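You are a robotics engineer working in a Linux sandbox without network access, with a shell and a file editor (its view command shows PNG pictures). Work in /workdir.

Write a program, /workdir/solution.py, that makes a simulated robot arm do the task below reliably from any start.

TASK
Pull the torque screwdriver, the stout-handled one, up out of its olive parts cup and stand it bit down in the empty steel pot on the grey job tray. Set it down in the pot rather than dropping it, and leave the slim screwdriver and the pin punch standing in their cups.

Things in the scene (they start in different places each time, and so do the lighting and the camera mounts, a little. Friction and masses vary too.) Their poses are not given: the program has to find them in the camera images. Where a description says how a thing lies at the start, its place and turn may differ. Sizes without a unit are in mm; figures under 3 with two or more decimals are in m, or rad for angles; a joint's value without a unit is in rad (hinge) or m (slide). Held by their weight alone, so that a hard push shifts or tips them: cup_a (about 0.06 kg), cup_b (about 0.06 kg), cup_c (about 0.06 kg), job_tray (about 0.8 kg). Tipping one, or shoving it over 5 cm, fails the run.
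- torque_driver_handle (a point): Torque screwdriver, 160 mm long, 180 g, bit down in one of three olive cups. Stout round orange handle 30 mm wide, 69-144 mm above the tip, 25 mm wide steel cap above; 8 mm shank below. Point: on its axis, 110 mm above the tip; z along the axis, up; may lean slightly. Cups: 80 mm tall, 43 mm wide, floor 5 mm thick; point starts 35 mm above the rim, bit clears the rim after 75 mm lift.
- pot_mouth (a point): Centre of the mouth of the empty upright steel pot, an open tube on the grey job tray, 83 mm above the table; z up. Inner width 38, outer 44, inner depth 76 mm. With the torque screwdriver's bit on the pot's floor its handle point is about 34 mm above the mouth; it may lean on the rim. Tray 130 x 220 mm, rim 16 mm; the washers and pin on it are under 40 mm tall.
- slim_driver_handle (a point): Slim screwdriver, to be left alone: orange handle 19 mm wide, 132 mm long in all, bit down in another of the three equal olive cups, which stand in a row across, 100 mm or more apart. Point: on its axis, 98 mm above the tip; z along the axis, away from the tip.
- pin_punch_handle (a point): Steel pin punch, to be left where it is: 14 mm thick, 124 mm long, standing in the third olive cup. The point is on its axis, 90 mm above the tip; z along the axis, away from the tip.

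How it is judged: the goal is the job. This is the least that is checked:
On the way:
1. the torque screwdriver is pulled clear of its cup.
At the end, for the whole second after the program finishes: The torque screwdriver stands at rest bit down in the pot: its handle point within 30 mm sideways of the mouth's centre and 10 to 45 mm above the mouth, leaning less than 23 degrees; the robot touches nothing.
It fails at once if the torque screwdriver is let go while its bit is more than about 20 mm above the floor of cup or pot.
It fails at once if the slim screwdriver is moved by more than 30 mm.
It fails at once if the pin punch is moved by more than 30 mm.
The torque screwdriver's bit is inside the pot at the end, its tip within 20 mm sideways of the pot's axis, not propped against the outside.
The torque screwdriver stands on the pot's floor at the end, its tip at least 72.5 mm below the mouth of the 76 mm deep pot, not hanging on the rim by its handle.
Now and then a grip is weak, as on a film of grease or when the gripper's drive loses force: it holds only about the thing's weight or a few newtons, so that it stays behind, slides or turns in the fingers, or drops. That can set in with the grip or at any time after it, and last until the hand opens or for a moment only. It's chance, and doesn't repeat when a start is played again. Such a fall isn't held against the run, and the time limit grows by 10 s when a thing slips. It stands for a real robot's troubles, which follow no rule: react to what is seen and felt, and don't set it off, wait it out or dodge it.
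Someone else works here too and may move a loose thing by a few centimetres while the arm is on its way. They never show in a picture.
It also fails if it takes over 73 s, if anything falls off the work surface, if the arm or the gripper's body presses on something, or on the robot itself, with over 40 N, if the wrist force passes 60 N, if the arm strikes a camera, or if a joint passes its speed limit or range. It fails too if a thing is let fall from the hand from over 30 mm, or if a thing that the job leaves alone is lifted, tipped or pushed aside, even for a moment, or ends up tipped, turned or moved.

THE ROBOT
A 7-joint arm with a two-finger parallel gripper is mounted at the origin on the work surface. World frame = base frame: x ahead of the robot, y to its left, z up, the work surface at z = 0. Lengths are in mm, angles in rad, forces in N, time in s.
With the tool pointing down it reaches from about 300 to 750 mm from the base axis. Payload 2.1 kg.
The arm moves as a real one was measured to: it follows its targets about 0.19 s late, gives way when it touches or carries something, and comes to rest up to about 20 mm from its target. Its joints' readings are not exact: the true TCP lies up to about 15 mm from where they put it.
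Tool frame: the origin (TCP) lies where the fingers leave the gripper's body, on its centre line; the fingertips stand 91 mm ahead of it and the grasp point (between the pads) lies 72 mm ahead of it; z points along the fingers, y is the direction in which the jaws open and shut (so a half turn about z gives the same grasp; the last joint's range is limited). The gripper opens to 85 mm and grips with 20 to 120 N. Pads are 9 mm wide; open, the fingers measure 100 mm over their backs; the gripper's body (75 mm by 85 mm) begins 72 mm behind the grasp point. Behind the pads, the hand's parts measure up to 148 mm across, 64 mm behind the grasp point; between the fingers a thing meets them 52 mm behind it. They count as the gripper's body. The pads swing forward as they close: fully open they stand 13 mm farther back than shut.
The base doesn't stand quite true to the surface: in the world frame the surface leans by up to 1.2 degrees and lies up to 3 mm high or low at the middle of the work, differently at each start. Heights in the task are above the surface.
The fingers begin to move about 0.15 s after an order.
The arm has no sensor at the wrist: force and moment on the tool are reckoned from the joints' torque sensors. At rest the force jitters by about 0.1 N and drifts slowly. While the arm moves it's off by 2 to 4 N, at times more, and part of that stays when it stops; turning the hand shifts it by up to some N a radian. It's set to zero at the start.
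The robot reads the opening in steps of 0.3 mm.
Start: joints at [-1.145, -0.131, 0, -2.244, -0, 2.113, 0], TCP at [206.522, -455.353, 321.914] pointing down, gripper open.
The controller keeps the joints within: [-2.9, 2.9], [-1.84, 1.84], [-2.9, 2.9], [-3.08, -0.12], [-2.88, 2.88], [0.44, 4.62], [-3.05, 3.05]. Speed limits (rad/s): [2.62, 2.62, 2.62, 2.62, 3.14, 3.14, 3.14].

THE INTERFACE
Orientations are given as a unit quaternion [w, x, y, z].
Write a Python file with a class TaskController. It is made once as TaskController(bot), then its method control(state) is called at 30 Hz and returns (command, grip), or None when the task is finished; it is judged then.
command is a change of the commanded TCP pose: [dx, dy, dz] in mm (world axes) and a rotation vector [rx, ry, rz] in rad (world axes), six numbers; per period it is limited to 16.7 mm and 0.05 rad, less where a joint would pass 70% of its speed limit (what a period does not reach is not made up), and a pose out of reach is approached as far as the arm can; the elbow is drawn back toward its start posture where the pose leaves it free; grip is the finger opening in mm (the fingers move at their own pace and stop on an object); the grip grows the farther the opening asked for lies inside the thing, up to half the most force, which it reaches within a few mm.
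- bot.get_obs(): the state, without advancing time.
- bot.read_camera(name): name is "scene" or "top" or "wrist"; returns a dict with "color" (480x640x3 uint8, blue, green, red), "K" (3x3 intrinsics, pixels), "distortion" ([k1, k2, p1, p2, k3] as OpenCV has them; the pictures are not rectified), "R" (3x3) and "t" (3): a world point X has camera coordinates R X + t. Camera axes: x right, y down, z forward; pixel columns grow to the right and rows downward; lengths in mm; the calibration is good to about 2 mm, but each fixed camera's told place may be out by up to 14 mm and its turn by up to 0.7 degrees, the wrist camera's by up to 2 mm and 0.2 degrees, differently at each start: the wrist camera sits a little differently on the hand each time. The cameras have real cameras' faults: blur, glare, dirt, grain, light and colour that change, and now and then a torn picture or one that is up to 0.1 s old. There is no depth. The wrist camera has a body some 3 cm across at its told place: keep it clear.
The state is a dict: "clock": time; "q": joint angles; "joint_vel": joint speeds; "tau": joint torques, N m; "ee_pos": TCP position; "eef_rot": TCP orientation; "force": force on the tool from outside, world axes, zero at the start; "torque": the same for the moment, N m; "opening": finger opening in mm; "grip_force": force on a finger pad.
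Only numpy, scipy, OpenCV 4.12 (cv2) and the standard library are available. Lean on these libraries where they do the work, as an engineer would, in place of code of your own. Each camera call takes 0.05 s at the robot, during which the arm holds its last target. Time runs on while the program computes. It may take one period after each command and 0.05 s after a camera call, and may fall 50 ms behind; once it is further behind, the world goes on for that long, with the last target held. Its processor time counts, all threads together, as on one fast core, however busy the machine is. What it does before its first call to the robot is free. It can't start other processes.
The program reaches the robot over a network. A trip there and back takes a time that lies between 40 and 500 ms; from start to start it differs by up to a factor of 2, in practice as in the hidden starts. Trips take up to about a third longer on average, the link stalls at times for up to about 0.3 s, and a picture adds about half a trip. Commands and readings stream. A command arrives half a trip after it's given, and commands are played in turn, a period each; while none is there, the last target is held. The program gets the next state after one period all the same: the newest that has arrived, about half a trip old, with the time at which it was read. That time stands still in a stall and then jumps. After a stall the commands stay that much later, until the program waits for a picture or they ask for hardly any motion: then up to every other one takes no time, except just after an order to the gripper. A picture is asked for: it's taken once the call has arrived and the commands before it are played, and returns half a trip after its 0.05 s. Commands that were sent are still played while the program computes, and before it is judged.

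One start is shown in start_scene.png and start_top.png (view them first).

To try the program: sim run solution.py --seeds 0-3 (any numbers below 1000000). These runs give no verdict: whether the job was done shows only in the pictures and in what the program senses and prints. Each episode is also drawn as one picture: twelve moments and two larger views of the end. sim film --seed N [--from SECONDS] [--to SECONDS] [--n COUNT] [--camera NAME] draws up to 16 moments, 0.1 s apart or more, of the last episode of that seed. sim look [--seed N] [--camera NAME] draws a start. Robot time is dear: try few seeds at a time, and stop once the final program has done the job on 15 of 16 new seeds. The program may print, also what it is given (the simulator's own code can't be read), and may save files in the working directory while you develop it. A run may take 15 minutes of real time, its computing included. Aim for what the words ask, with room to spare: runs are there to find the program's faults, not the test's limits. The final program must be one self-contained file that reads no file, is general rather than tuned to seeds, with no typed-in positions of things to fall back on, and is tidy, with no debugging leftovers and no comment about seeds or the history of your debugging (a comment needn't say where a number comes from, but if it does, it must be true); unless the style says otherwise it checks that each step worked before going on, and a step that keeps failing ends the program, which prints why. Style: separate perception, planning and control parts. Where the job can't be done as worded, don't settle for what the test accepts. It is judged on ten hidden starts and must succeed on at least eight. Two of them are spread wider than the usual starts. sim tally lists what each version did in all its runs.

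View /workdir/start_scene.png

View /workdir/start_top.png

```bash
cd /workdir; ls -la; sim --help; sim run --help; sim look --help; sim film --help; nproc; python3 --version
```

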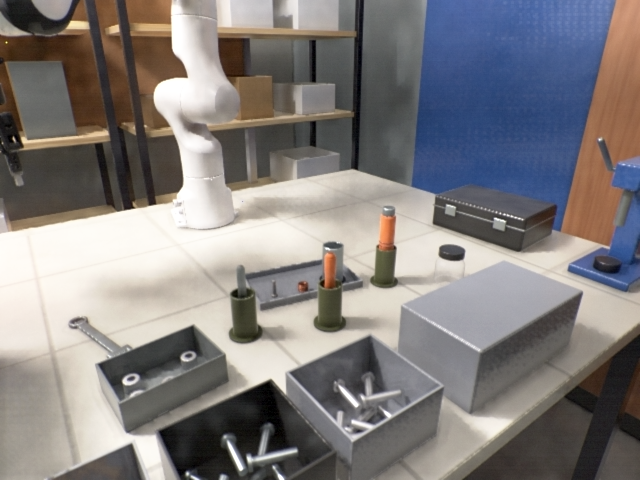

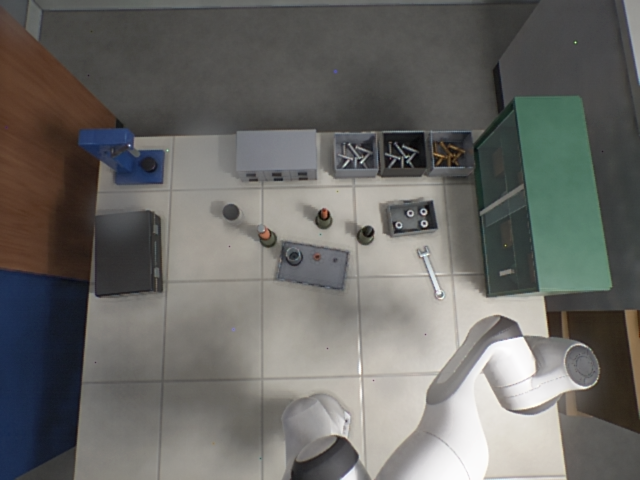

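```text
total 720
drwxr-xr-x  3 agent agent   4096 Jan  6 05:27 .
drwxr-xr-x 23 root  root    4096 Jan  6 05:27 ..
drwxr-xr-x  2 agent agent   4096 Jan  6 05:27 pics
-rw-r--r--  1 agent agent 393942 Jan  1  1970 start_scene.png
-rw-r--r--  1 agent agent 324249 Jan  1  1970 start_top.png
usage: sim [-h] {run,look,film,tally} ...

positional arguments:
  {run,look,film,tally}

options:
  -h, --help            show this help message and exit
usage: sim run [-h] [--seeds SEEDS] [--film] program

positional arguments:
  program

options:
  -h, --help     show this help message and exit
  --seeds SEEDS
  --film
usage: sim look [-h] [--seed SEED] [--camera CAMERA]

options:
  -h, --help       show this help message and exit
  --seed SEED
  --camera CAMERA
usage: sim film [-h] [--seed SEED] [--from START] [--to STOP] [--n N]
                [--camera CAMERA]

options:
  -h, --help       show this help message and exit
  --seed SEED
  --from START
  --to STOP
  --n N
  --camera CAMERA
4
Python 3.13.15
```

```bash
cd /workdir; for s in 1 2 3; do sim look --seed $s; done; sim look --seed 1 --camera wrist; ls pics; sim tally
```

```text
picture: /workdir/pics/look_1.png
picture: /workdir/pics/look_2.png
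picture: /workdir/pics/look_3.png
picture: /workdir/pics/look_4.png
look_1.png
look_2.png
look_3.png
look_4.png
no runs yet
```

View /workdir/pics/look_1.png

View /workdir/pics/look_2.png

View /workdir/pics/look_3.png

View /workdir/pics/look_4.png

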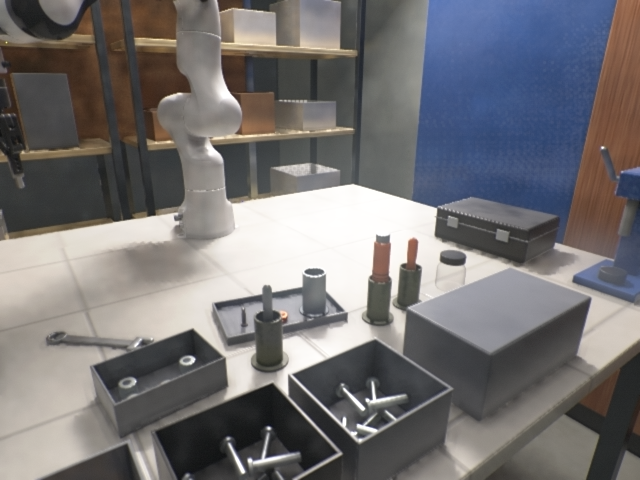

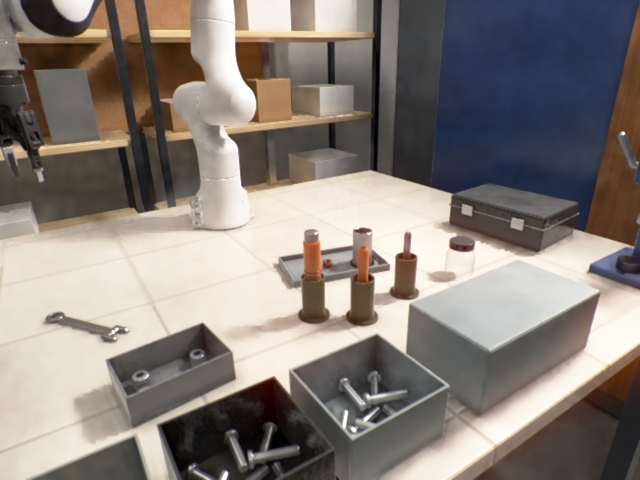

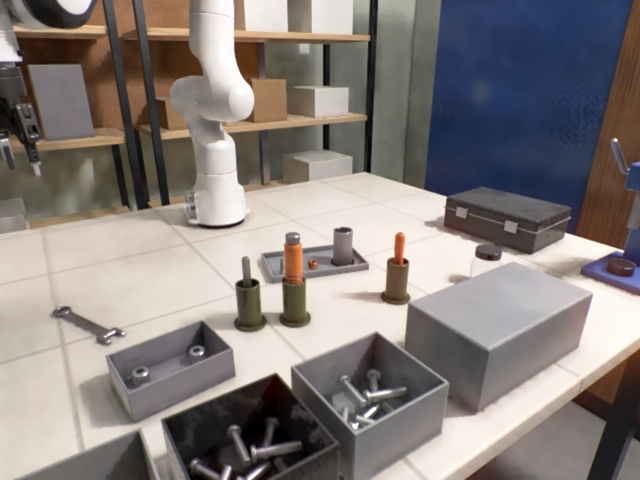

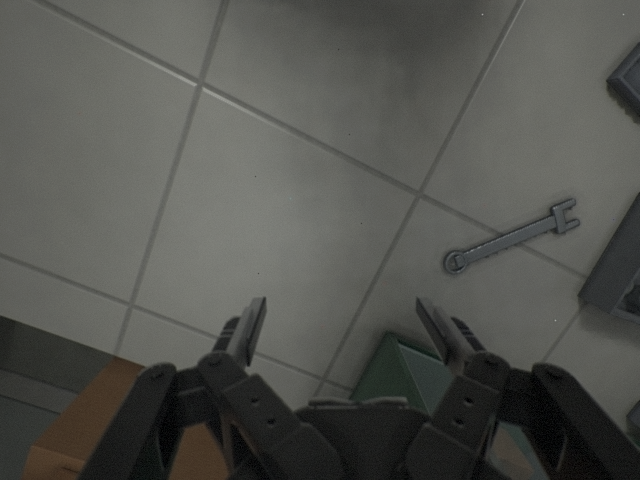

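```bash
cd /workdir; mkdir -p dev data; cat > dev/probe0.py <<'E'
import numpy as np, pickle
np.set_printoptions(precision=4,suppress=True,linewidth=150)
class TaskController:
    def __init__(s,bot):
        s.bot=bot; s.n=0
    def control(s,st):
        s.n+=1
        if s.n==1:
            print(st)
            for c in ('scene','top','wrist'):
                im=s.bot.read_camera(c)
                print(c,{k:v for k,v in im.items() if k!='color'}, 'C',-im['R'].T@im['t'], s.bot.get_obs()['clock'])
        if s.n>3: return None
        return np.zeros(6),85
E
sim run dev/probe0.py --seeds 1
```

```text
seed 1: ran (3.73 s)
  peaks (forces smoothed over 0.04 s; joint_speed as a share of its limit): {'wrist_N': 0.07, 'joint_speed': 0.0}
  printed:
    {'clock': 0.0, 'q': array([-1.145 , -0.126 ,  0.    , -2.2437,  0.    ,  2.1126, -0.    ]), 'joint_vel': array([-0.001 , -0.0002,  0.0011,  0.0008,  0.0006,  0.0008,  0.0003]), 'tau': array([  0.4103, -27.1076,   0.3449,  23.6088,   0.7027,   2.5171,   0.0145]), 'ee_pos': array([ 206.514 , -455.3265,  319.338 ]), 'eef_rot': array([-0.0014,  0.8405, -0.5417, -0.0021]), 'force': array([0., 0., 0.]), 'torque': array([ 0.0049, -0.0113,  0.0033]), 'grip_force': 0.0, 'opening': 85.272}
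    scene {'K': array([[430.63,   0.  , 314.25],
           [  0.  , 430.56, 244.6 ],
           [  0.  ,   0.  ,   1.  ]]), 'distortion': array([-0.0498,  0.0519, -0.0003,  0.0008, -0.0152]), 'R': array([[ 0.573 ,  0.8196,  0.0017],
           [ 0.2781, -0.1924, -0.9411],
           [-0.771 ,  0.5397, -0.3381]]), 't': array([-304.7676,  -39.2614, 1247.8761])} C [1147.6178 -431.2514  385.5063] 0.475
    top {'K': array([[391.97,   0.  , 324.31],
           [  0.  , 391.51, 243.04],
           [  0.  ,   0.  ,   1.  ]]), 'distortion': array([-0.0529,  0.0582,  0.0001,  0.0002, -0.0191]), 'R': array([[-0.0396, -0.9991, -0.0131],
           [-0.9785,  0.0414, -0.2018],
           [ 0.2022,  0.0048, -0.9793]]), 't': array([  19.0929,  558.637 , 1184.255 ])} C [ 307.9886   -9.7475 1272.7717] 1.05
    wrist {'K': array([[307.0667,   0.    , 319.5   ],
           [  0.    , 323.4667, 239.5   ],
           [  0.    ,   0.    ,   1.    ]]), 'distortion': array([0.0112, 0.0008, 0.    , 0.    , 0.    ]), 'R': array([[ 0.9106,  0.4132, -0.0004],
           [ 0.3953, -0.8709,  0.2919],
           [ 0.1203, -0.266 , -0.9564]]), 't': array([  13.438 , -515.8542,  262.184 ])} C [ 160.1574 -385.089   401.351 ] 1.875
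seed 1 drawn, picture: /workdir/pics/film_1_1.png
1 run
```

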